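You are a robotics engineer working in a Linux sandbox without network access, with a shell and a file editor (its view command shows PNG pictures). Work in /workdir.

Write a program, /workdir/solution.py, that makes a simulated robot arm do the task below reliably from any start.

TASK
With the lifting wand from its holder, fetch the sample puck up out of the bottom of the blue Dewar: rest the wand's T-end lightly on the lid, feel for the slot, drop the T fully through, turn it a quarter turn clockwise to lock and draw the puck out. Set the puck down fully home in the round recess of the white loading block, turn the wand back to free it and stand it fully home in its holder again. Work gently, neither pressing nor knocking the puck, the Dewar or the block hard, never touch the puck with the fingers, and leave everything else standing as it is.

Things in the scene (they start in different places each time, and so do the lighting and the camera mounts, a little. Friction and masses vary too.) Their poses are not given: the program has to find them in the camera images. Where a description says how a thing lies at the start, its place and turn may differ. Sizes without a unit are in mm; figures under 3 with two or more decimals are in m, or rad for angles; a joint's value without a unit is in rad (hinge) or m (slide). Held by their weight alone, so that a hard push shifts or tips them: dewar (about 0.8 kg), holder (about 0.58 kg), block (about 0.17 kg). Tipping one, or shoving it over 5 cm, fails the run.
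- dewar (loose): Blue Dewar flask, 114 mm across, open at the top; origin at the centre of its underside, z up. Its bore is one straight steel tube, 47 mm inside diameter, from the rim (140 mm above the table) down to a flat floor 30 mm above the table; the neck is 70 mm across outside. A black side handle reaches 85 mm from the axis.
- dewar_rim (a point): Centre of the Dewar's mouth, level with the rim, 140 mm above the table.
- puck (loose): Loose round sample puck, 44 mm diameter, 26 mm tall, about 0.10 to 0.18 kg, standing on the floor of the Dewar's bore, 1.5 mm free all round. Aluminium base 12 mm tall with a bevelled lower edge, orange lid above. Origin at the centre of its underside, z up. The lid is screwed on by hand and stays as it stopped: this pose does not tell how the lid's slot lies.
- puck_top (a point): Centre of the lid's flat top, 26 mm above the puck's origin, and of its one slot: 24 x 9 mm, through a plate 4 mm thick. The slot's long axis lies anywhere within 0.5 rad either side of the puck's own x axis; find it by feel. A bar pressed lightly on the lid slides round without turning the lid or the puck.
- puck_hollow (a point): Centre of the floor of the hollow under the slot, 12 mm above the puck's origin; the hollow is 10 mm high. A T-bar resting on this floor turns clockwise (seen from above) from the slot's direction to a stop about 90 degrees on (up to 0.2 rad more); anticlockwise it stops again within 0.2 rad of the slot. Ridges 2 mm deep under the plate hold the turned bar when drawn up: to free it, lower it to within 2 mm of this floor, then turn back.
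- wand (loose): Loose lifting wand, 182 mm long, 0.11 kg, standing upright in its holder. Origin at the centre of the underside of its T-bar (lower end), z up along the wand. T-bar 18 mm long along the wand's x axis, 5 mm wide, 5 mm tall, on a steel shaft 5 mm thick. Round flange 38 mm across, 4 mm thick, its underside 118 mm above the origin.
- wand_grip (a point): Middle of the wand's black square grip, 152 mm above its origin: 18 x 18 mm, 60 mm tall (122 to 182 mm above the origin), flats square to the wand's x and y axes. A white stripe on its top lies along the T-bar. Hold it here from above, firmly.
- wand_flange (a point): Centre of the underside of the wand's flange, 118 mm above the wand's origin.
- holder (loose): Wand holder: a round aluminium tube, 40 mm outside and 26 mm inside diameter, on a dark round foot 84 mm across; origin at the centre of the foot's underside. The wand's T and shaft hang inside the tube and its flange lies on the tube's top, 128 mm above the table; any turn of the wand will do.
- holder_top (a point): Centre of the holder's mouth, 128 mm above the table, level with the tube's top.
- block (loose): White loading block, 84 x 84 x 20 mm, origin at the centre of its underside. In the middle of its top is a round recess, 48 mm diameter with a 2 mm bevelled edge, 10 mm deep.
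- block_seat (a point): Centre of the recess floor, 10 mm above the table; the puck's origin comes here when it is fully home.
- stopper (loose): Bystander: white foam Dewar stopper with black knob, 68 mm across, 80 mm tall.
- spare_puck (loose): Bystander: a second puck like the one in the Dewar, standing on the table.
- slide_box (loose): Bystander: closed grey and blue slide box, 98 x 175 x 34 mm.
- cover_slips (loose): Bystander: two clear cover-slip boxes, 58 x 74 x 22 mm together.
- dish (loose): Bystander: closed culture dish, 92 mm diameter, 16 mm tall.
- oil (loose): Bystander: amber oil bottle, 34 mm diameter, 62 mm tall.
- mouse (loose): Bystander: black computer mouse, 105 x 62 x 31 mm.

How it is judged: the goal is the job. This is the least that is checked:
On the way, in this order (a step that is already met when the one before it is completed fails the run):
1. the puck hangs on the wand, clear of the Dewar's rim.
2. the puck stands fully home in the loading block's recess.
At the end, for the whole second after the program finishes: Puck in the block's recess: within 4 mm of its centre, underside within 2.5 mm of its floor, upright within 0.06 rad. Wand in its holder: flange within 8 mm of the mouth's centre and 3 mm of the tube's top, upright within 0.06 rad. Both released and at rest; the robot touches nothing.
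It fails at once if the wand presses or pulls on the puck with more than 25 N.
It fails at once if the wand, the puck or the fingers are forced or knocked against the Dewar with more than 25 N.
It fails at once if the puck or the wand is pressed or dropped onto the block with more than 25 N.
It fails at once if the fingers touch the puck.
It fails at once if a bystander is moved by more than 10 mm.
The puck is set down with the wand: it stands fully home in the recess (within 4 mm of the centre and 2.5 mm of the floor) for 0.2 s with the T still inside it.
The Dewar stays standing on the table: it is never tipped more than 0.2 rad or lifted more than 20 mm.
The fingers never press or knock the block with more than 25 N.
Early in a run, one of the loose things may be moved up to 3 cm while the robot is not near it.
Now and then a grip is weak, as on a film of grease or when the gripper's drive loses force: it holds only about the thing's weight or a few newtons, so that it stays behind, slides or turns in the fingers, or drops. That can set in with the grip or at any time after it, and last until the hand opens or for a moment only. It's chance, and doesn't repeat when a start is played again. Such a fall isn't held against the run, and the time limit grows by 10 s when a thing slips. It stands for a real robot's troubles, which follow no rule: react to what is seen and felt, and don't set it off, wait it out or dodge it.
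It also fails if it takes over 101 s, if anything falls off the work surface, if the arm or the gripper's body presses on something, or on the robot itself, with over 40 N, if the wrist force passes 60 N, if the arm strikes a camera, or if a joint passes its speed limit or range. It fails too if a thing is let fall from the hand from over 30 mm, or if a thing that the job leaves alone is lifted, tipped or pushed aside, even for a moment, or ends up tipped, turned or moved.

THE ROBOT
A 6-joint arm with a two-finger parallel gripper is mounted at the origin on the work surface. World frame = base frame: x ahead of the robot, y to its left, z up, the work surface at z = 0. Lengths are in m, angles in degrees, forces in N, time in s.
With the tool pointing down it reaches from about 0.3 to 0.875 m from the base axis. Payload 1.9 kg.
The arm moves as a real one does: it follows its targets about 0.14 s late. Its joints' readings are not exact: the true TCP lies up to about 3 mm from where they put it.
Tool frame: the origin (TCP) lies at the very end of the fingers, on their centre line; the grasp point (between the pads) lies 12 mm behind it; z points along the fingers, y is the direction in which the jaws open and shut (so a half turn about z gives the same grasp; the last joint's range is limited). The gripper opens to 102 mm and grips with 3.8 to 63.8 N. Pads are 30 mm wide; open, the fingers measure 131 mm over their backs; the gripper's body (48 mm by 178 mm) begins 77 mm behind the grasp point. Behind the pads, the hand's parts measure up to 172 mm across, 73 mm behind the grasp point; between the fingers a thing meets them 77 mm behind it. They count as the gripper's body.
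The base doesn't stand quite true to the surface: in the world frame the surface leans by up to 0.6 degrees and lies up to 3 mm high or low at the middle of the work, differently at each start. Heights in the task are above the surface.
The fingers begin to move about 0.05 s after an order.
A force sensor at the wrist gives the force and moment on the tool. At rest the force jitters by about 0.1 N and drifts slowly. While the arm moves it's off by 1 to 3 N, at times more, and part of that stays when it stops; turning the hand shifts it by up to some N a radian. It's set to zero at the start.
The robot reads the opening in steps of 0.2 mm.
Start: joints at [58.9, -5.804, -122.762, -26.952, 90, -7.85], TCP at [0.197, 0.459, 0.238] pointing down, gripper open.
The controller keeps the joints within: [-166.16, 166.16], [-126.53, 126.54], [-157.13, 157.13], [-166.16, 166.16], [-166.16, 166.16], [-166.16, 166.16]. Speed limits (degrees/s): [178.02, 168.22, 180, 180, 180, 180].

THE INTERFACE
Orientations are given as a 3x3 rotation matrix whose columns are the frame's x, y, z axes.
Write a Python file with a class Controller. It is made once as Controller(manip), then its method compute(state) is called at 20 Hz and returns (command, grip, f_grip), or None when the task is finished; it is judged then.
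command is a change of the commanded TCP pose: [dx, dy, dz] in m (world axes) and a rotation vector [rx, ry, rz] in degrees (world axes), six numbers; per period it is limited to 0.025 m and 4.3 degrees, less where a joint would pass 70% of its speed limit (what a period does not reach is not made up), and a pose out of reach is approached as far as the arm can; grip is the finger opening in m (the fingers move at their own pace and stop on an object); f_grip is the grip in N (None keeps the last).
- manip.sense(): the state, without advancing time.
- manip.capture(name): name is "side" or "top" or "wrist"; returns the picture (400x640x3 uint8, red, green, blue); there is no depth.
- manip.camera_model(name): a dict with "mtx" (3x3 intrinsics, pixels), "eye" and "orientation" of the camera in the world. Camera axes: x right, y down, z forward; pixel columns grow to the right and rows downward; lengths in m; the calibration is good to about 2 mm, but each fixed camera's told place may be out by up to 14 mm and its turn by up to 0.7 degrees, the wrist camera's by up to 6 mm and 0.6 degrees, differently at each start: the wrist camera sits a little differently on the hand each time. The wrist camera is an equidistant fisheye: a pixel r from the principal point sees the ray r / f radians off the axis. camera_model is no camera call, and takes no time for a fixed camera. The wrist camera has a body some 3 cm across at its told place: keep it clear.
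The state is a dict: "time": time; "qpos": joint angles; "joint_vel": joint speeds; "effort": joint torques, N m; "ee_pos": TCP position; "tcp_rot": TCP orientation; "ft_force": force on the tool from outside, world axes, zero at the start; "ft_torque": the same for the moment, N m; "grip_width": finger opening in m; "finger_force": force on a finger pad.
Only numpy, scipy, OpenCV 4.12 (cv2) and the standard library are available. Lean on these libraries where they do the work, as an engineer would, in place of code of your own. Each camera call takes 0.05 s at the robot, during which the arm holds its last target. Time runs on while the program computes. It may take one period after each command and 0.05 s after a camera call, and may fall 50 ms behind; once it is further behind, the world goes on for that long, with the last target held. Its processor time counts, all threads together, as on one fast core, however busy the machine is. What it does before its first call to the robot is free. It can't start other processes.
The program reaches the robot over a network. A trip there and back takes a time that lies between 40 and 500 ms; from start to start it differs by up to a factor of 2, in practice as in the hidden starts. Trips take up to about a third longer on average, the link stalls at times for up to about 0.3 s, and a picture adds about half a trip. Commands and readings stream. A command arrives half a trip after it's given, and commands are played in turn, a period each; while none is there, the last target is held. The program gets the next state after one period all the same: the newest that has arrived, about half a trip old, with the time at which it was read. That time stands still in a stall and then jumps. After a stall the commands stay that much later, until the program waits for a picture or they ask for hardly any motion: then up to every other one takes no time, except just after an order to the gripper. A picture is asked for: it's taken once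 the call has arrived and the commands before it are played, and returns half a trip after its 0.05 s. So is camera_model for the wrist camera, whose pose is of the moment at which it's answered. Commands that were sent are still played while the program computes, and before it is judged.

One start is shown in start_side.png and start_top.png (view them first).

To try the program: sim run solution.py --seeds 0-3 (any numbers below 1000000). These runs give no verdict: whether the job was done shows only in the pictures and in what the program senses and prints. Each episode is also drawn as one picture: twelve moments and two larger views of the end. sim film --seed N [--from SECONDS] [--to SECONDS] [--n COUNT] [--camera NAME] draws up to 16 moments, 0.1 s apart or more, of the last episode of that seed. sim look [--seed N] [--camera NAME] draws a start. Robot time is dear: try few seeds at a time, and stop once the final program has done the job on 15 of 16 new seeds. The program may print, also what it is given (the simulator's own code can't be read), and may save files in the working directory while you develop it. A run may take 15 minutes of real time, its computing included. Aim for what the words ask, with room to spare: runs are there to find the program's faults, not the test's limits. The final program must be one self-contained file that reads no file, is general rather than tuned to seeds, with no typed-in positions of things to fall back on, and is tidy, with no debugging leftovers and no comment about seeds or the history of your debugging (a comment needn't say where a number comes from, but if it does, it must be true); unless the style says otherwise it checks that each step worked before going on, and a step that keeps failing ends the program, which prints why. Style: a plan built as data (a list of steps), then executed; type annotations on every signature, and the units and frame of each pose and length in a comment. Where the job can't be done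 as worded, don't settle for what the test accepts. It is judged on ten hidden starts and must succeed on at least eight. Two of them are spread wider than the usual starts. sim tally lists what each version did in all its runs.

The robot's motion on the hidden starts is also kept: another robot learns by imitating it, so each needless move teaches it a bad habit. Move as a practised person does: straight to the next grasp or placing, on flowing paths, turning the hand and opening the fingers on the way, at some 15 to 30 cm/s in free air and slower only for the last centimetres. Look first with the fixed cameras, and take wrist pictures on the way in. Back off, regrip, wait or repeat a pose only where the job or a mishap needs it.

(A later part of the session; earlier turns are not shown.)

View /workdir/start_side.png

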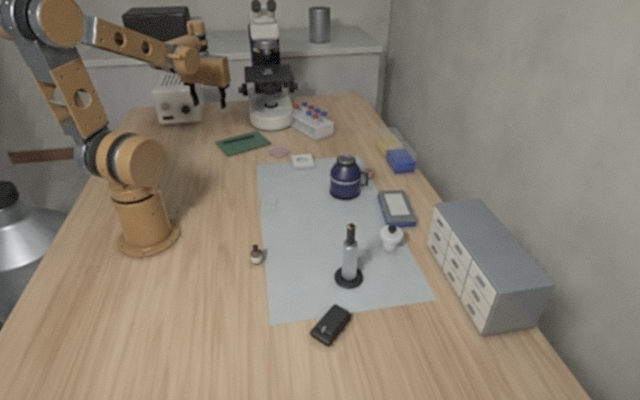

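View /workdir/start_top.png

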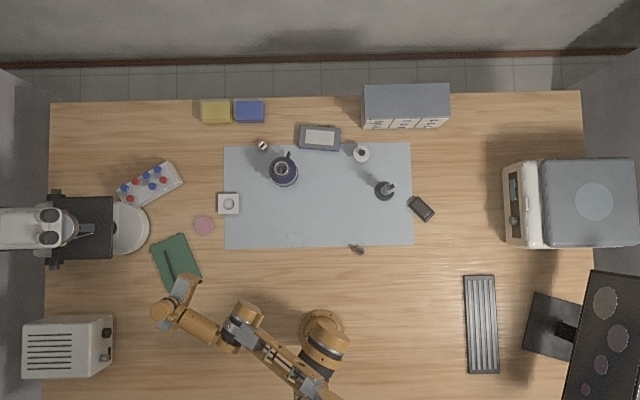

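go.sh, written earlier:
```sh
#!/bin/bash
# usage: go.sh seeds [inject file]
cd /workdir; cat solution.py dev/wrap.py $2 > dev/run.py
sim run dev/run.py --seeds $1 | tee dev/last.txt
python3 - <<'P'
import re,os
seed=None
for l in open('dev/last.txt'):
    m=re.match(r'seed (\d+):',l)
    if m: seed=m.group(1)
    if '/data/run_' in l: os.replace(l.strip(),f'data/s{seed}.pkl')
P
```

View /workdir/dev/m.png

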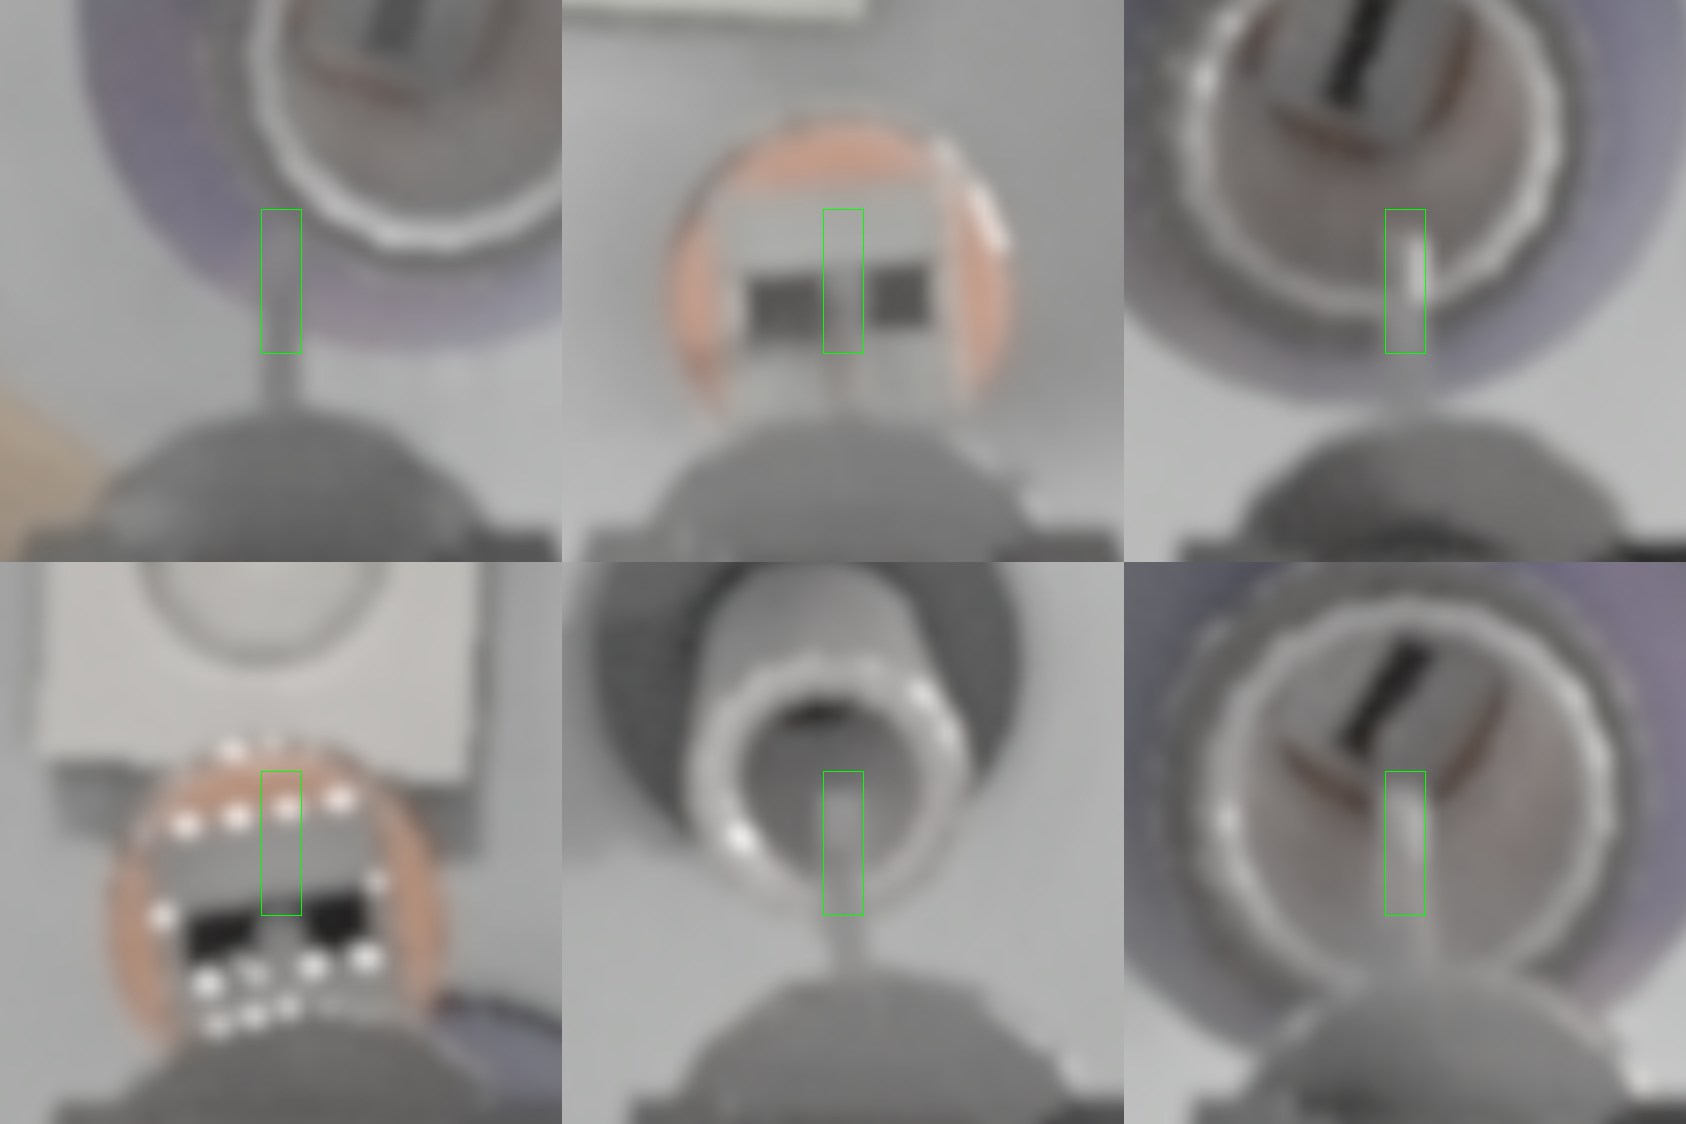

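```bash
cd /workdir; python3 - <<'E'
s=open('solution.py').read()
def between(a,b,new):
    global s
    i=s.index(a); j=s.index(b,i) if b else len(s); s=s[:i]+new+s[j:]
def rep(a,b):
    global s
    assert a in s,a
    s=s.replace(a,b)
between('def ease(','def edges(','''class Stroke(NamedTuple):
    """A change of pose at a speed that rises and falls smoothly. Overlapping strokes make a path."""
    change: Array
    duration: float
    ramp: float
    begin: float = 0.0

    @staticmethod
    def of(change: Array, speed: float) -> "Stroke":
        cruise = max(np.linalg.norm(change[:3]) / speed, np.abs(change[3:]).max() / TURN_SPEED)
        ramp = float(np.clip(np.sqrt(cruise * RAMP), PERIOD, RAMP))
        return Stroke(change, max(cruise, ramp) + ramp, ramp)

    def share(self, time: float) -> float:
        """How much of the stroke is done at `time`."""
        def run(t: float) -> float:
            t = max(t, 0.0)
            if t > self.ramp:
                return t - self.ramp / 2
            return (t - self.ramp / np.pi * np.sin(np.pi * t / self.ramp)) / 2
        cruise = self.duration - self.ramp
        return (run(time - self.begin) - run(time - self.begin - cruise)) / cruise

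    def time_to(self, height: float) -> float:
        """How long the stroke takes to rise or fall by `height`."""
        times = np.linspace(0, self.duration, 40)
        done = [self.share(self.begin + t) * abs(self.change[2]) for t in times]
        return float(np.interp(height, done, times)) if height > 0 else 0.0


''')
between('class Hold(','@dataclass','''class Hold(NamedTuple):
    """How the wand sits in the fingers. The fields may be arrays of candidates."""
    slide: Any = 0.0  # out of the hand, along the wand
    tilt: Any = 0.0  # about the tool's y axis
    shift: Any = 0.0  # of its axis from the grasp point, along the tool's x axis

    def point(self, x: Any, y: Any, height: float) -> Array:
        """Tool-frame place of a point on the wand, given from its tip; x is along the T-bar."""
        down, t = GRIP_AT + self.slide - height, np.radians(self.tilt)
        parts = (self.shift + x * np.cos(t) + down * np.sin(t), y, down * np.cos(t) - x * np.sin(t))
        return GRASP_POINT + np.stack(np.broadcast_arrays(*parts), axis=-1)

    def tip(self) -> Array:
        return self.point(0.0, 0.0, 0.0)


''')
between('def find_slot(','def find_block(','''def find_slot(view: View, near: Array, reach: float, angles: Sequence[float]) -> Found:
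    """The slot in the puck's lid, at the height of `near`; it looks a little smaller than it is."""
    size = np.array(SLOT_SIZE) - 0.0016
    view = replace(view, grey=cv2.morphologyEx(view.grey, cv2.MORPH_OPEN, np.ones((5, 5))))  # no glints
    rough = scan(view, near, reach, 0.0007, lambda a: rectangle(ORIGIN, size, a), angles, 0.05)
    x, _ = fit(view, lambda x: rectangle(at_height(x, near[2]), x[3:], x[2]),
               np.r_[rough.place[:2], rough.angle, size], [0.003, 0.003, 5, 0.0005, 0.0005], (2, 2))
    return Found(at_height(x, near[2]), float(x[2]), rough.score)


def orange_share(view: View, centre: Array) -> float:
    """How much of a puck-sized patch about `centre` has the colour of the puck's lid."""
    red, green, blue = (view.sample(grid(centre, 24, 0.001), layer) for layer in cv2.split(view.colour))
    return float(np.mean((red - green > 0.24) & (green - blue > 0.1)))


''')
between('def find_hold(','# ---------------------------------------------------------------- the plan','''def top_fit(view: View, holds: Hold) -> Array:
    """How well each of a column of holds puts the white stripe's end where a tool-frame view has it."""
    def level(x: float, y: Sequence[float], height: float) -> Array:
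        return np.exp(view.sample(holds.point(x, np.array(y), height))).mean(axis=1)

    side, middle = GRIP_SIDE / 2, (-0.0007, 0.0, 0.0007)
    inside = level(side, middle, TOP_AT)
    rises = (level(side, middle, TOP_AT - 0.0023) - level(side, middle, TOP_AT - 0.0047),
             level(side - 0.0009, middle, TOP_AT) - level(side - 0.0021, middle, TOP_AT),
             inside - level(side - 0.0006, (-0.004, 0.004), TOP_AT))
    return np.cbrt(np.prod(np.maximum(rises, 0.0), axis=0)) / (inside + 60)


def flange_fit(view: View, holds: Hold) -> Array:
    """The same for the flange's edge, which is mostly darker than what lies behind it."""
    arc = np.radians(np.linspace(-50, 50, 16))
    inside, outside = (view.sample(holds.point(r * np.cos(arc), r * np.sin(arc), FLANGE_AT))
                       for r in (0.0176, 0.0192))
    rise = np.tanh((outside - inside) / 0.3)
    return np.maximum(rise, -0.5 * rise).mean(axis=1)


def find_hold(view: View, known: Hold, allowed: float, tip: Optional[Array]) -> Hold:
    """How the wand sits in the hand now, in a tool-frame view.

    The stripe alone gives the slide. If that has changed by more than `allowed`, the tilt is
    measured too: by where the `tip` (tool frame) is known to be, or else by the flange.
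    """
    slides = np.arange(-0.020, 0.036, 0.00025)
    fits = top_fit(view, known._replace(slide=slides[:, None]))
    if fits.max() < 0.06:
        return known
    slide = float(slides[fits.argmax()])
    if abs(slide - known.slide) <= allowed:
        return known._replace(slide=slide)
    tilts = known.tilt + np.arange(-30, 31) * 0.5
    slide, tilt = (g.reshape(-1, 1) for g in np.meshgrid(slides[::2], tilts))
    fits = top_fit(view, Hold(slide, tilt, known.shift)).reshape(len(tilts), -1)
    holds = Hold(slides[::2][fits.argmax(axis=1), None], tilts[:, None], known.shift)
    scores = 2 * fits.max(axis=1) + flange_fit(view, holds) - 0.02 * np.abs(tilts - known.tilt)
    if tip is not None:
        scores -= np.abs(holds.tip()[:, 0, 0] - tip[0]) / 0.004
    best = scores.argmax()
    return Hold(float(holds.slide[best, 0]), float(tilts[best]), known.shift)


def find_lean(view: View, tip: Array) -> Hold:
    """The hold on a wand that stands on its `tip` (tool frame), in a tool-frame view."""
    tilts = np.arange(-8, 8, 0.05)[:, None]
    reach = tip - GRASP_POINT
    lengths = reach[2] / np.cos(np.radians(tilts))
    holds = Hold(lengths - GRIP_AT, tilts, reach[0] - lengths * np.sin(np.radians(tilts)))
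    best = top_fit(view, holds).argmax()
    return Hold(*(float(field[best, 0]) for field in holds))


''')
rep('''    Step("carry the wand to the Dewar", "carry", ("dewar",), rescue=IN_HOLDER),''','''    Step("carry the wand to the Dewar", "carry", ("holder", "dewar"), rescue=IN_HOLDER),''')
rep('"carry", ("block",)','"carry", ("dewar", "block")'); rep('"carry", ("holder",)','"carry", ("block", "holder")')
between('class Leg(','class Controller','')
between('    def photograph(','    def upright(','''    def photograph(self) -> View:
        """A wrist picture, in the world frame."""
        picture = self.manip.capture("wrist")
        self.state = self.manip.sense()
        place, axes = self.state["ee_pos"], self.state["tcp_rot"]
        return View.of(picture, self.mtx, place + axes @ self.mount[0], axes @ self.mount[1], True)

    def in_hand(self, view: View) -> View:
        return replace(view, eye=self.mount[0], axes=self.mount[1])

    def to_tool(self, point: Array) -> Array:
        return self.state["tcp_rot"].T @ (point - self.state["ee_pos"])

    def track_wand(self, view: View, tip: Optional[Array] = None) -> None:
        """See whether the wand has moved in the fingers; `tip` is where its tip is known to be."""
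        allowed = 0.0015 if self.hold_seen else 0.008
        hold = find_hold(self.in_hand(view), self.hold, allowed, None if tip is None else self.to_tool(tip))
        moved = abs(hold.slide - self.hold.slide) > allowed or hold.tilt != self.hold.tilt
        if moved:
            print(f"{self.state['time']:.1f} s: the wand has slipped in the fingers")
        if moved or not self.hold_seen:
            self.set_hold(hold)
        self.weak, self.hold_seen = self.weak or moved, True

    def look(self) -> Action:
        """Let the hand come to rest in free air and return a wrist view."""
        yield from self.wait(0.2)
        view = self.photograph()
        self.unloaded = self.state["ft_force"][2]
        return view

    def hanging_puck(self, view: View) -> Optional[Found]:
        """The slot of the puck on the wand, or None if nothing hangs there."""
        lid = self.tip() + (HOLLOW_DEPTH - HANG) * UP
        slot = find_slot(view, lid, 0.024, self.pose[3] + np.arange(78, 115, 6))
        orange = orange_share(view, slot.place if slot.score > 0.55 else lid)
        return slot if orange > 0.04 and (slot.score > 0.55 or orange < 0.3) else None

    # ------------------------------------------------------------ moving

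    def tick(self) -> Action:
        """One period, watching the grip."""
        yield
        if not self.holding:
            return
        if self.state["grip_width"] < GRIP_SIDE - 0.005:
            self.holding = False
            raise WandLost("the wand has left the fingers")
        if self.state["finger_force"] < 0.8 * GRIP_FORCE and not self.weak:
            print(f"{self.state['time']:.1f} s: the grip has lost force")
            self.weak = True

    def wait(self, duration: float) -> Action:
        for _ in range(round(duration / PERIOD)):
            yield from self.tick()

''')
between('    def move(','    def close_jaws(','''    def split(self, goal: Array, vertical_speed: float) -> tuple[Stroke, Stroke, Stroke]:
        """The way to the pose `goal` as a vertical stroke, a horizontal one and a turn."""
        change = goal - self.pose
        return (Stroke.of(change * [0, 0, 1, 0, 0], vertical_speed),
                Stroke.of(change * [1, 1, 0, 0, 0], FREE_SPEED), Stroke.of(change * [0, 0, 0, 1, 1], FREE_SPEED))

    def move(self, *strokes: Stroke, halt: Callable[[], bool] = lambda: False) -> Action:
        """Follow overlapping strokes as one path, keeping off the base; returns False if halted."""
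        start = self.pose.copy()
        inner = min(INNER_RADIUS, *(np.linalg.norm(p[:2]) for p in (start, start + sum(s.change for s in strokes))))
        most = BUMP_FORCE + max(self.load(), 0.0)
        for time in np.arange(PERIOD, max(s.begin + s.duration for s in strokes) + PERIOD, PERIOD):
            if halt():
                return False
            self.pose = start + sum(s.share(time) * s.change for s in strokes)
            self.pose[:2] *= max(1.0, inner / np.linalg.norm(self.pose[:2]))
            yield from self.tick()
            force = self.load()
            if not -BUMP_FORCE < force < most:
                self.pose[2] = self.tip()[2] + np.sign(force) * 0.004
                yield from self.wait(0.4)
                raise Setback(f"the hand met a force of {force:.0f} N")
        return True

    def go(self, goal: Array, speed: float) -> Action:
        """Straight to the pose `goal`."""
        yield from self.move(Stroke.of(goal - self.pose, speed))

    def ascend(self, goal: Array, clear: float, speed: float, halt: Callable[[], bool] = lambda: False) -> Action:
        """Up and over to the pose `goal`, going straight up until the tip is at the height `clear`."""
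        rise, across, turn = self.split(goal, speed)
        begin = rise.time_to(clear - self.pose[2])
        duration = max(across.duration, turn.duration)
        together = [s._replace(begin=begin, duration=duration, ramp=min(RAMP, duration / 2)) for s in (across, turn)]
        return (yield from self.move(rise, *together, halt=halt))

    def descend(self, goal: Array, entry: float) -> Action:
        """Over and down to the pose `goal`, going straight down once the tip is at the height `entry`."""
        fall, across, turn = self.split(goal, BORE_SPEED)
        begin = max(0.0, across.duration - fall.time_to(self.pose[2] - entry), turn.duration - fall.duration)
        yield from self.move(fall._replace(begin=begin), across, turn)

    def creep(self, expected: float, lowest: float, threshold: float) -> Action:
        """Lower the tip gently, as far as `lowest`; returns whether it came to rest on something.

        The speed falls as the tip nears the height `expected`, and the command is never far ahead
        of the arm, so that a slow link does not harden the touch.
        """
        aim, last = self.pose[:2].copy(), self.state
        while self.pose[2] > lowest:
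            speed = CREEP_SPEED + 1.2 * np.clip(self.pose[2] - expected - 0.002, 0.0, 0.008)
            far_ahead = self.tip()[2] - self.pose[2] > 0.0012 + 0.4 * speed
            self.pose[2] -= PERIOD * speed * (0.3 if far_ahead else 1.0)
            yield from self.tick()
            elapsed = self.state["time"] - last["time"]
            if elapsed <= 0:
                continue
            steady = np.linalg.norm(self.state["ee_pos"] - last["ee_pos"]) < 0.02 * elapsed
            last = self.state
            if self.load() > (threshold if steady else threshold + 3.0):
                self.pose[2] += 0.0009 + 0.3 * (speed - CREEP_SPEED)
                yield from self.wait(0.25)
                if self.load() > 0.7 * threshold:
                    return True
            elif steady:
                self.unloaded += 0.1 * self.load()
                self.sag[:2] += 0.08 * (self.tip()[:2] - aim)
        return False

    def touch_down(self, height: float, margin: float, threshold: float) -> Action:
        """Creep until the tip rests within `margin` of `height`; returns a wrist view taken there."""
        touched = yield from self.creep(height, height - margin - 0.002, threshold)
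        view = self.photograph()
        self.track_wand(view, self.tip())
        error = self.tip()[2] - height
        if abs(error) > margin or not (touched or self.weak):
            raise Setback(f"the wand found no rest at the right height ({1e3 * error:+.0f} mm)")
        return view

''')
between('    def close_jaws(','    # ------------------------------------------------------------ the steps','''    def close_jaws(self) -> Action:
        self.jaws = 0.0
        for _ in range(25):
            yield
            if self.state["finger_force"] > 0.8 * GRIP_FORCE:
                break
        if abs(self.state["grip_width"] - GRIP_SIDE) > 0.0025:
            raise WandLost("the jaws did not close on the flats of the grip")
        self.holding, self.hold_seen, self.weak = True, False, False

    def open_jaws(self, width: float) -> Action:
        self.holding, self.jaws = False, width
        for _ in range(30):
            yield
            if self.state["grip_width"] > JAWS_LOOSE - 0.003:
                return
        raise Setback("the jaws did not open")

    def regrip(self) -> Action:
        """Take a fresh hold of the wand while it stands upright, caged between the fingers."""
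        tip = self.tip()
        yield from self.open_jaws(JAWS_LOOSE)
        self.set_hold(Hold())
        yield from self.go(self.upright(tip), BORE_SPEED)
        yield from self.wait(0.1)
        yield from self.close_jaws()
        self.set_hold(find_lean(self.in_hand(self.photograph()), self.to_tool(tip)))
        self.hold_seen = True
        yield from self.go(self.upright(self.pose[:3]), BORE_SPEED)

''')
rep('''        clear = self.upright(at_height(self.pose, max(self.pose[2], above[2])))
        yield from self.move(Leg(clear), Leg(above, early=np.inf if first else 0.2))
''','''        yield from self.ascend(above, tip_z + TOP_AT - Hold().tip()[2] + 0.02, FREE_SPEED)
''')
rep('''        goal = np.r_[base, yaw, -lean]
        yield from self.move(Leg(goal + [0, 0, LOOK_ABOVE, 0, 0]), Leg(goal, early=RAMP * 1.1))
''','''        yield from self.descend(np.r_[base, yaw, -lean], tip_z + 0.05)
''')
between('    def carry(','    def sight_dewar(','''    def carry(self, source: str, thing: str) -> Action:
        """Draw the wand up out of `source` and take it to where the wrist camera sees `thing` well.

        If the grip goes weak while the tip is still inside, the wand is set back and gripped anew.
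        """
        place, start = self.places[thing], self.pose[:3].copy()
        yaw = LAND_TURN if thing == "dewar" else self.pose[3]
        room = LOCK_TURN if thing == "block" else 0.0
        yaw = float(np.clip(yaw, bearing(place) - WRIST_RANGE + 10, bearing(place) + WRIST_RANGE - room - 10))
        clear = RIM_Z + (0.025 if thing == "block" else 0.0)
        standing = source != "block" and start[2] < LID_Z and np.linalg.norm((start - self.places[source])[:2]) < 0.01
        for _ in range(MAX_TRIES):
            goal = self.upright(at_height(place, CARRY_Z) - LOOK_BACK * heading(yaw), yaw)
            if (yield from self.ascend(goal, clear, BORE_SPEED,
                                       lambda: standing and self.weak and self.pose[2] < MOUTH_Z - 0.01)):
                return
            if self.pose[2] > start[2] + 0.001:
                self.track_wand((yield from self.look()))
                yield from self.go(self.upright(at_height(start, min(self.pose[2], start[2] + 0.008))), BORE_SPEED)
                yield from self.touch_down(start[2], 0.008, 2.4)
            yield from self.regrip()
        raise Setback("the grip stays weak")

''')
rep('''        view = yield from self.look()
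        rim = find_rim''','''        view = yield from self.look()
        self.track_wand(view)
        rim = find_rim''')
rep("find_slot(view, at_height(rim.place, LID_Z), 0.005)","find_slot(view, at_height(rim.place, LID_Z), 0.005, np.arange(0, 180, 7.5))")
rep("yield from self.descend(place + margin * UP, yaw, RIM_Z)","yield from self.descend(self.upright(place + margin * UP, yaw), RIM_Z + 0.005)")
rep("            yield from self.press_lightly()\n","            self.pose[2] += np.clip(2e-5 * (self.load() - REST_FORCE), -1e-4, 2e-4)\n            yield from self.tick()\n")
rep("self.creep(lid - 0.0028, 1.2)","self.creep(lid, lid - 0.0028, 1.2)")
rep('''        yield from self.move(Leg(self.upright(floor + 0.002 * UP, self.slot.angle), 0.025))
        yield from self.touch_down(floor[2], 0.002, 1.2)
''','''        yield from self.go(self.upright(floor + 0.002 * UP, self.slot.angle), 0.025)
        yield from self.touch_down(floor[2], 0.0025, 1.2)
''')
rep('''        goal = self.upright(at_height(place, self.tip()[2] + 0.0008), yaw)
        yield from self.move(Leg(np.r_[self.pose[:2], goal[2], self.pose[3:]]), Leg(goal, early=np.inf))
''','''        goal = self.upright(at_height(place, self.pose[2] + 0.0005 + max(self.load(), 0.0) / STIFFNESS), yaw)
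        yield from self.move(*self.split(goal, BORE_SPEED))
''')
rep("REST_FORCE = 3.0 ","STIFFNESS = 5000.0  # N/m, of the arm pressing down\nREST_FORCE = 2.5 ")
rep("CARRY_Z = 0.185","CARRY_Z = 0.180"); rep("0.060, 0.036, 55.0","0.060, 0.028, 60.0")
rep("        self.slipped = False  # the wand has moved in the fingers since the jaws closed","        self.weak = False  # the grip has slipped or lost force since the jaws closed")
between('    def sight_block(','    def unlock(','''    def sight_block(self) -> Action:
        view = yield from self.look()
        slot = self.hanging_puck(view)
        if slot is None:
            raise Setback("no puck hangs on the wand", "carry the wand to the Dewar")
        self.track_wand(view, slot.place if slot.score > 0.55 else None)
        slot = find_slot(view, self.tip() + (HOLLOW_DEPTH - HANG) * UP, 0.005, [slot.angle])
        self.puck_offset = at_height(slot.place - self.tip(), 0.0) * (slot.score > 0.55)
        block = find_block(view, at_height(self.places["block"], BLOCK_Z), SEARCH)
        if block.score < 0.45:
            raise self.not_seen("block")
        self.places["block"] = block.place - BLOCK_Z * UP

    def seat_puck(self) -> Action:
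        """Lower the puck into the recess until the T-bar rests on the floor of its hollow."""
        goal = self.places["block"] + SEATED_TIP_Z * UP - self.puck_offset
        margin = 0.014
        yield from self.descend(self.upright(at_height(goal, min(self.pose[2], goal[2] + margin))), RIM_Z + 0.02)
        view = yield from self.touch_down(goal[2], margin, 2.4)
        block = find_block(view, self.places["block"] + BLOCK_Z * UP, 0.01)
        if block.score > 0.45:
            self.places["block"] = block.place - BLOCK_Z * UP
        slot = find_slot(view, self.tip() + HOLLOW_DEPTH * UP, 0.006, self.pose[3] + np.arange(-12, 115, 6))
        if slot.score < 0.5:
            slot = Found(self.places["block"], self.pose[3] + 96, 0.0)
        self.slot = slot
        if self.tip()[2] > self.places["block"][2] + SEATED_TIP_Z + 0.007:
            self.puck_offset = at_height(slot.place - self.tip(), 0.0)
            yield from self.go(self.upright(self.pose[:3] + 0.012 * UP), BORE_SPEED)
            raise Setback("the puck stands on the edge of the recess")

''')
rep('''            if find_slot(view, lid, 0.002).score > find_slot(view, stayed, 0.002).score + 0.1:
''','''            hanging, standing = (find_slot(view, p, 0.002, [self.slot.angle]).score for p in (lid, stayed))
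            if hanging > standing + 0.1:
''')
rep('''        if find_slot(view, self.tip() + (HOLLOW_DEPTH - HANG) * UP, 0.004).score > 0.75:
''','''        self.track_wand(view)
        if find_slot(view, self.tip() + (HOLLOW_DEPTH - HANG) * UP, 0.004, np.arange(0, 180, 7.5)).score > 0.75:
''')
rep('''        yield from self.descend(goal + margin * UP, self.pose[3], MOUTH_Z)
        if not (yield from self.creep(goal[2] - margin - 0.002, 1.2)):
            self.photograph()
''','''        yield from self.descend(self.upright(at_height(goal, min(self.pose[2], goal[2] + margin))), MOUTH_Z + 0.015)
        if not (yield from self.creep(goal[2], goal[2] - margin - 0.002, 1.2)):
            self.track_wand(self.photograph(), self.tip())
''')
rep("yield from self.move(Leg(np.r_[top[:2], STOWED_TIP_Z + 0.08, self.pose[3:]]))","yield from self.go(np.r_[top[:2], STOWED_TIP_Z + 0.08, self.pose[3:]], FREE_SPEED)")
open('solution.py','w').write(s)
w=open('dev/wrap.py').read()
w=w.replace("shows_lid find_hold","orange_share find_hold find_lean").replace("elif name=='find_hold': s='%.1f %.1f'%(r.slide*1e3,r.tilt)","elif name in('find_hold','find_lean'): s='%.1f %.1f %.1f fit %.2f'%(r.slide*1e3,r.tilt,r.shift*1e3,top_fit(view,Hold(np.array([[r.slide]]),r.tilt,r.shift))[0])").replace("''.join('_'+x for x in k if isinstance(x,str))","''.join('_'+x for x in k[-1:] if isinstance(x,str))")
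open('dev/wrap.py','w').write(w)
E
cat > dev/t6.py <<'E'
from t5 import *
for k,v,st in e3()+views(2)[1:]+views(1)[1:3]:
    a=find_hold(v,Hold(),.02,None); b=find_hold(v,Hold(.03),.001,None)
    A=st['tcp_rot']; w=replace(v,eye=st['ee_pos']+A@v.eye,axes=A@v.axes); lid=st['ee_pos']+A@a.tip()+.009*UP
    sl=find_slot(w,lid,.024,bearing(A[:,0])+np.arange(78,115,6))
    print(k,'%.2f fit %.2f | free %.1f %.1f'%(a.slide*1e3,top_fit(v,Hold(np.array([[a.slide]])))[0],b.slide*1e3,b.tilt),'| slot %.2f'%sl.score,A.T@(sl.place-lid)*1e3,'%.1f orange %.2f %.2f'%(sl.angle-bearing(A[:,0]),orange_share(w,lid),orange_share(w,sl.place)))
E
python3 dev/t6.py
```

```text
grasp 1.00 fit 0.32 | free 0.0 -1.0 | slot 0.64 [20.  -3.6  0.1] 100.7 orange 0.00 0.00
lift 1.00 fit 0.30 | free 0.0 -1.0 | slot 0.63 [13.8 -1.1  0. ] 83.6 orange 0.00 0.00
D 1.25 fit 0.25 | free -2.0 -2.5 | slot 0.37 [-22.4  -8.4  -0. ] 111.5 orange 0.00 0.00
D 1.00 fit 0.24 | free -2.5 -3.0 | slot 0.49 [ 9.9 -1.5  0. ] 94.5 orange 0.00 0.00
lid 1.25 fit 0.26 | free -0.5 -1.5 | slot 0.57 [2.4 6.8 0. ] 80.3 orange 0.00 0.00
locked 1.00 fit 0.38 | free 11.5 14.5 | slot 0.85 [-1.2 -0.8 -0. ] 99.5 orange 0.00 0.00
out 1.00 fit 0.38 | free 0.5 -0.5 | slot 0.93 [-0.2 -0.4 -0. ] 98.5 orange 0.13 0.13
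B 1.00 fit 0.37 | free -1.5 -2.0 | slot 0.95 [-0.4 -0.3 -0. ] 97.3 orange 0.09 0.09
B 1.25 fit 0.36 | free -2.0 -2.5 | slot 0.95 [-0.3 -0.3 -0. ] 97.1 orange 0.09 0.09
seated 1.75 fit 0.35 | free -1.5 -2.5 | slot 0.93 [-3.3  1.  -0. ] 98.0 orange 0.12 0.12
unlocked 1.00 fit 0.30 | free -1.0 -1.5 | slot 0.70 [20.8  2.3  0. ] 83.0 orange 0.11 0.08
free 1.00 fit 0.29 | free 0.0 -1.0 | slot 0.64 [25.   3.5  0. ] 70.1 orange 0.09 0.07
H 1.25 fit 0.26 | free 0.5 -0.5 | slot 0.65 [13.6 -1.1  0. ] 81.3 orange 0.00 0.00
3 0.50 fit 0.24 | free -0.5 -1.0 | slot 0.55 [ -3.9 -13.2  -0. ] 74.0 orange 0.00 0.00
4 4.50 fit 0.32 | free -3.5 -6.0 | slot 0.93 [-8.9 -0.7 -0. ] 96.9 orange 0.09 0.09
3 1.50 fit 0.25 | free 0.5 -1.0 | slot 0.43 [ 1.6 22.   0. ] 94.0 orange 0.00 0.00
4 1.75 fit 0.24 | free -1.5 -2.5 | slot 0.92 [-0.9 -0.5 -0. ] 95.5 orange 0.09 0.09
```

```bash
cd /workdir; sed -i 's/for r in (0.0176, 0.0192))/for r in (0.0165, 0.0181))/' solution.py; dev/go.sh 1-4; python3 dev/txt.py 1 2 3 4
```

```text
seed 1: ran (34.61 s, 0.46 s of it while the program computed)
  peaks (forces smoothed over 0.04 s; joint_speed as a share of its limit): {'wrist_N': 19.07, 'joint_speed': 0.4}
  printed:
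    28.5 s: the wand has slipped in the fingers
    Done at 33.2 s.
    /workdir/data/run_1799215527295.pkl
seed 2: ran (33.75 s, 0.36 s of it while the program computed)
  peaks (forces smoothed over 0.04 s; joint_speed as a share of its limit): {'wrist_N': 19.02, 'joint_speed': 0.4}
  printed:
    Done at 32.4 s.
    /workdir/data/run_1799215527271.pkl
seed 3: ran (28.61 s, 0.5 s of it while the program computed)
  peaks (forces smoothed over 0.04 s; joint_speed as a share of its limit): {'wrist_N': 21.46, 'joint_speed': 0.4}
  printed:
    23.6 s, seat the puck: the puck stands on the edge of the recess
    25.4 s, seat the puck: the puck stands on the edge of the recess
    27.2 s, seat the puck: the puck stands on the edge of the recess
    Stopping: could not seat the puck, because the puck stands on the edge of the recess.
    /workdir/data/run_1799215527271.pkl
seed 4: ran (34.63 s, 0.47 s of it while the program computed)
  peaks (forces smoothed over 0.04 s; joint_speed as a share of its limit): {'wrist_N': 6.95, 'joint_speed': 0.4}
  printed:
    Done at 33.2 s.
    /workdir/data/run_1799215527448.pkl
seed 1 drawn, picture: /workdir/pics/film_11_1.png
seed 2 drawn, picture: /workdir/pics/film_11_2.png
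seed 3 drawn, picture: /workdir/pics/film_11_3.png
seed 4 drawn, picture: /workdir/pics/film_11_4.png
4 run
== 1
0.0 survey () pose [197.  458.7  97.7  66.7   0. ]
     calibrate_mount (array([1.9, 2.6, 1.1]), 0.85) (8ms)
     survey_table {'dewar': array([452., 164.]), 'block': array([600., 148.]), 'holder': array([ 464., -244.])} (259ms)
0.0 take_wand ('holder', 0.01) pose [197.  458.7  97.7  66.7   0. ]
     find_foot [ 478. -262.    4.] 0.0 s=0.98 (3ms)
     find_grip_top [ 480.  -262.2  192. ] 158.1 s=0.80 (17ms)
5.8 carry ('holder', 'dewar') pose [ 480.  -262.2   10.   -21.9    0. ]
8.7 sight_dewar () pose [429.3 153.4 180.   25.    0. ]
     find_hold 3.0 0.0 0.0 fit 0.25 (0ms)
     find_rim [462. 143. 140.] 0.0 s=0.98 (4ms)
     find_slot [461.9 143.4  56. ] 12.4 s=0.81 (24ms)
9.1 rest_on_lid () pose [429.3 153.4 177.   25.    0. ]
     creep -> True tip [462.5 143.5  53.5] load 4.1
     find_hold 3.0 0.0 0.0 fit 0.28 (0ms)
12.7 feel_for_slot () pose [461.9 143.4  52.8  37.4   0. ]
     creep -> False tip [462.  143.4  52.5] load -0.5
13.8 drop_through () pose [461.9 143.4  50.5  22.    0. ]
     creep -> True tip [462.9 143.7  40.1] load 5.8
     find_hold 3.0 0.0 0.0 fit 0.28 (0ms)
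15.7 lock () pose [461.9 143.4  39.1  12.4   0. ]
17.6 carry ('dewar', 'block') pose [461.9 143.4  40.7 -89.6   0. ]
19.4 sight_block () pose [599.8 173.  180.  -89.6   0. ]
     find_slot [600.4 173.5 190.6] -0.6 s=0.92 (16ms)
     orange_share 0.08912952936276551 (4ms)
     find_hold 3.0 0.0 0.0 fit 0.29 (0ms)
     find_slot [600.4 173.4 190.6] -0.1 s=0.92 (8ms)
     find_block [636.8 119.5  10.7] 1.9 s=1.00 (44ms)
19.8 seat_puck () pose [599.8 173.  180.  -89.6   0. ]
     creep -> True tip [636.9 119.2  18.5] load 9.3
     find_hold 3.0 0.0 0.0 fit 0.27 (2ms)
     find_block [636.  118.8  11.7] 1.9 s=0.78 (22ms)
     find_slot [636.7 119.8  32.5] -1.4 s=0.94 (23ms)
23.0 unlock () pose [635.5 118.9  17.1 -89.6   0. ]
24.7 draw_free () pose [636.7 119.8  19.1  -1.4   0. ]
25.4 carry ('block', 'holder') pose [636.7 119.8  40.1  -1.4   0. ]
28.1 sight_holder () pose [ 453.  -261.4  180.    -1.4    0. ]
     find_hold 2.5 1.0 0.0 fit 0.26 (10ms)
     find_slot [ 458.3 -261.1  190.4] -4.0 s=0.37 (24ms)
     find_foot [ 476. -262.    4.] 0.0 s=0.95 (4ms)
     find_mouth [ 477.9 -262.4  128. ] 0.0 s=1.00 (8ms)
28.5 stand_wand () pose [ 455.7 -261.5  180.5   -1.4    0. ]
     creep -> True tip [ 478.4 -263.2    8.9] load 6.0
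31.9 let_go () pose [ 477.9 -262.4    8.    -1.4   -1. ]
     find_grip_top [ 477.9 -262.7  190.9] 177.6 s=0.81 (29ms)
== 2
0.0 survey () pose [197.2 459.2  98.3  66.7   0. ]
     calibrate_mount (array([ 4.1, -1.8, -0.7]), 0.93) (12ms)
     survey_table {'dewar': array([528., -92.]), 'block': array([ 516., -252.]), 'holder': array([492., 316.])} (262ms)
0.0 take_wand ('holder', 0.01) pose [197.2 459.2  98.3  66.7   0. ]
     find_foot [472. 306.   4.] 0.0 s=0.86 (4ms)
     find_grip_top [474.2 306.6 192. ] 155.8 s=0.92 (16ms)
4.3 carry ('holder', 'dewar') pose [474.2 306.6  10.  -24.2   0. ]
7.2 sight_dewar () pose [ 505.3 -102.6  180.    25.     0. ]
     find_hold 1.3 0.0 0.0 fit 0.25 (0ms)
     find_rim [514.  -92.5 140. ] 0.0 s=0.94 (8ms)
     find_slot [514.3 -91.6  56. ] 0.4 s=0.92 (20ms)
7.6 rest_on_lid () pose [ 505.3 -102.6  178.7   25.     0. ]
     creep -> True tip [515.  -91.6  51.8] load 5.2
     find_hold 1.3 0.0 0.0 fit 0.26 (0ms)
11.5 feel_for_slot () pose [514.3 -91.6  51.6  25.4   0. ]
     creep -> False tip [514.8 -91.4  50.1] load 0.0
12.8 drop_through () pose [514.3 -91.6  48.8   8.6   0. ]
     creep -> True tip [515.4 -92.   38.3] load 6.3
     find_hold 1.3 0.0 0.0 fit 0.25 (0ms)
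14.6 lock () pose [ 5.143e+02 -9.160e+01  3.790e+01  4.000e-01  0.000e+00]
16.5 carry ('dewar', 'block') pose [ 514.3  -91.6   39.7 -101.6    0. ]
18.4 sight_block () pose [ 521.  -227.5  180.  -101.6    0. ]
     find_slot [ 521.  -227.9  189. ] -4.4 s=0.93 (18ms)
     orange_share 0.0895460224906289 (4ms)
     find_hold 1.3 0.0 0.0 fit 0.32 (0ms)
     find_slot [ 521.  -227.9  189. ] -4.5 s=0.93 (8ms)
     find_block [ 517.1 -243.5    6.5] 74.3 s=0.78 (48ms)
18.8 seat_puck () pose [ 521.  -227.5  180.  -101.6    0. ]
     creep -> True tip [ 519.2 -244.2   17.2] load 19.6
     find_hold 1.5 0.0 0.0 fit 0.31 (0ms)
     find_block [ 515.9 -244.3    9.8] 74.2 s=0.75 (24ms)
     find_slot [ 517.6 -244.5   31.2] -3.6 s=0.93 (20ms)
21.6 unlock () pose [ 516.8 -242.9   15.4 -101.6    0. ]
23.4 draw_free () pose [ 517.6 -244.5   18.3   -3.6    0. ]
24.1 carry ('block', 'holder') pose [ 517.6 -244.5   39.3   -3.6    0. ]
27.3 sight_holder () pose [447.  307.6 180.   -3.6   0. ]
     find_hold 1.0 0.0 0.0 fit 0.26 (0ms)
     find_slot [445.2 307.5 189.9] -0.5 s=0.45 (27ms)
     find_foot [472. 308.   4.] 0.0 s=0.98 (4ms)
     find_mouth [473.5 306.3 128. ] 0.0 s=1.00 (4ms)
27.8 stand_wand () pose [447.  307.6 180.   -3.6   0. ]
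     creep -> True tip [474.2 307.2   9.1] load 6.9
31.1 let_go () pose [473.5 306.3   8.7  -3.6   0. ]
     find_grip_top [474.1 307.1 191.1] -3.9 s=0.90 (23ms)
== 3
Traceback (most recent call last):
  File "<stdin>", line 6, in <module>
FileNotFoundError: [Errno 2] No such file or directory: '/workdir/data/run_1799215527271.pkl' -> 'data/s3.pkl'
Traceback (most recent call last):
  File "/workdir/dev/txt.py", line 3, in <module>
    print('==',s); print('\n'.join(load(s)['txt']))
                                   ~~~~^^^
  File "/workdir/dev/ld.py", line 3, in load
    def load(s): return pickle.load(open(f'/workdir/data/s{s}.pkl' if str(s).isdigit() else s,'rb'))
                                    ~~~~^^^^^^^^^^^^^^^^^^^^^^^^^^^^^^^^^^^^^^^^^^^^^^^^^^^^^^^^^^^
FileNotFoundError: [Errno 2] No such file or directory: '/workdir/data/s3.pkl'
```

```bash
cd /workdir; sed -i "s#run_%d.pkl'%(_t.time()\*1e3)#run_%d_%d.pkl'%(_t.time()*1e6,int(m.sense()['effort'][1]*1e5))#" dev/wrap.py; mv data/run_1799215527448.pkl data/s4.pkl; python3 dev/txt.py 4;  python3 dev/plot.py data/s1.pkl 8 34 dev/p.png
```

View /workdir/dev/p.png

View /workdir/pics/film_11_4.png

```text
== 4
0.0 survey () pose [197.  458.8  97.9  66.8   0. ]
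     calibrate_mount (array([-1.6, -1.2, -4.4]), 0.9) (12ms)
     survey_table {'dewar': array([708., -16.]), 'block': array([ 680., -164.]), 'holder': array([500., 336.])} (252ms)
0.0 take_wand ('holder', 0.01) pose [197.  458.8  97.9  66.8   0. ]
     find_foot [504. 330.   4.] 0.0 s=0.96 (0ms)
     find_grip_top [505.8 332.1 192. ] 11.8 s=0.94 (20ms)
4.5 carry ('holder', 'dewar') pose [505.8 332.1  10.   11.8   0. ]
7.3 sight_dewar () pose [685.3 -26.6 180.   25.    0. ]
     find_hold 2.8 0.0 0.0 fit 0.21 (0ms)
     find_rim [717.5 -14.  140. ] 0.0 s=0.98 (6ms)
     find_slot [716.8 -13.3  56. ] 14.8 s=0.84 (20ms)
7.8 rest_on_lid () pose [685.3 -26.6 177.2  25.    0. ]
     creep -> True tip [717.4 -13.5  53. ] load 4.0
     find_hold 2.8 0.0 0.0 fit 0.21 (0ms)
11.6 feel_for_slot () pose [716.8 -13.3  52.2  39.8   0. ]
     creep -> False tip [716.8 -13.   51.7] load 0.2
13.0 drop_through () pose [716.8 -13.3  49.9  18.8   0. ]
     creep -> True tip [717.7 -13.6  39.3] load 5.0
     find_hold 3.0 0.0 0.0 fit 0.22 (0ms)
14.9 lock () pose [716.8 -13.3  38.3  14.8   0. ]
16.8 carry ('dewar', 'block') pose [716.8 -13.3  40.  -87.2   0. ]
18.7 sight_block () pose [ 678.8 -139.   180.   -87.2    0. ]
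     find_slot [ 679.2 -138.4  189.4] 7.1 s=0.93 (18ms)
     orange_share 0.0728862973760933 (2ms)
     find_hold 2.8 0.0 0.0 fit 0.29 (0ms)
     find_slot [ 679.2 -138.4  189.4] 7.0 s=0.95 (7ms)
     find_block [ 712.7 -168.8   11.1] 89.3 s=0.95 (44ms)
19.2 seat_puck () pose [ 678.8 -139.   180.   -87.2    0. ]
     creep -> True tip [ 713.2 -170.    19.5] load 8.9
     find_hold 2.8 0.0 0.0 fit 0.28 (0ms)
     find_block [ 712.  -170.    13.1] 89.1 s=0.75 (20ms)
     find_slot [ 713.1 -169.3   33.6] 3.9 s=0.94 (24ms)
22.2 unlock () pose [ 712.1 -169.3   18.4  -87.2    0. ]
23.9 draw_free () pose [ 713.1 -169.3   20.5    3.9    0. ]
24.6 carry ('block', 'holder') pose [ 713.1 -169.3   41.5    3.9    0. ]
27.8 sight_holder () pose [479.1 328.3 180.    3.9   0. ]
     find_hold 2.8 0.0 0.0 fit 0.22 (0ms)
     find_slot [475.1 327.7 189.8] 5.9 s=0.38 (24ms)
     find_foot [504. 332.   4.] 0.0 s=0.98 (0ms)
     find_mouth [505.1 331.8 128. ] 0.0 s=1.00 (8ms)
28.2 stand_wand () pose [479.1 328.3 180.    3.9   0. ]
     creep -> True tip [505.9 332.5   8. ] load 6.8
31.8 let_go () pose [505.1 331.8   7.    3.9   0. ]
     find_grip_top [505.1 332.8 190. ] 2.8 s=0.94 (27ms)
```

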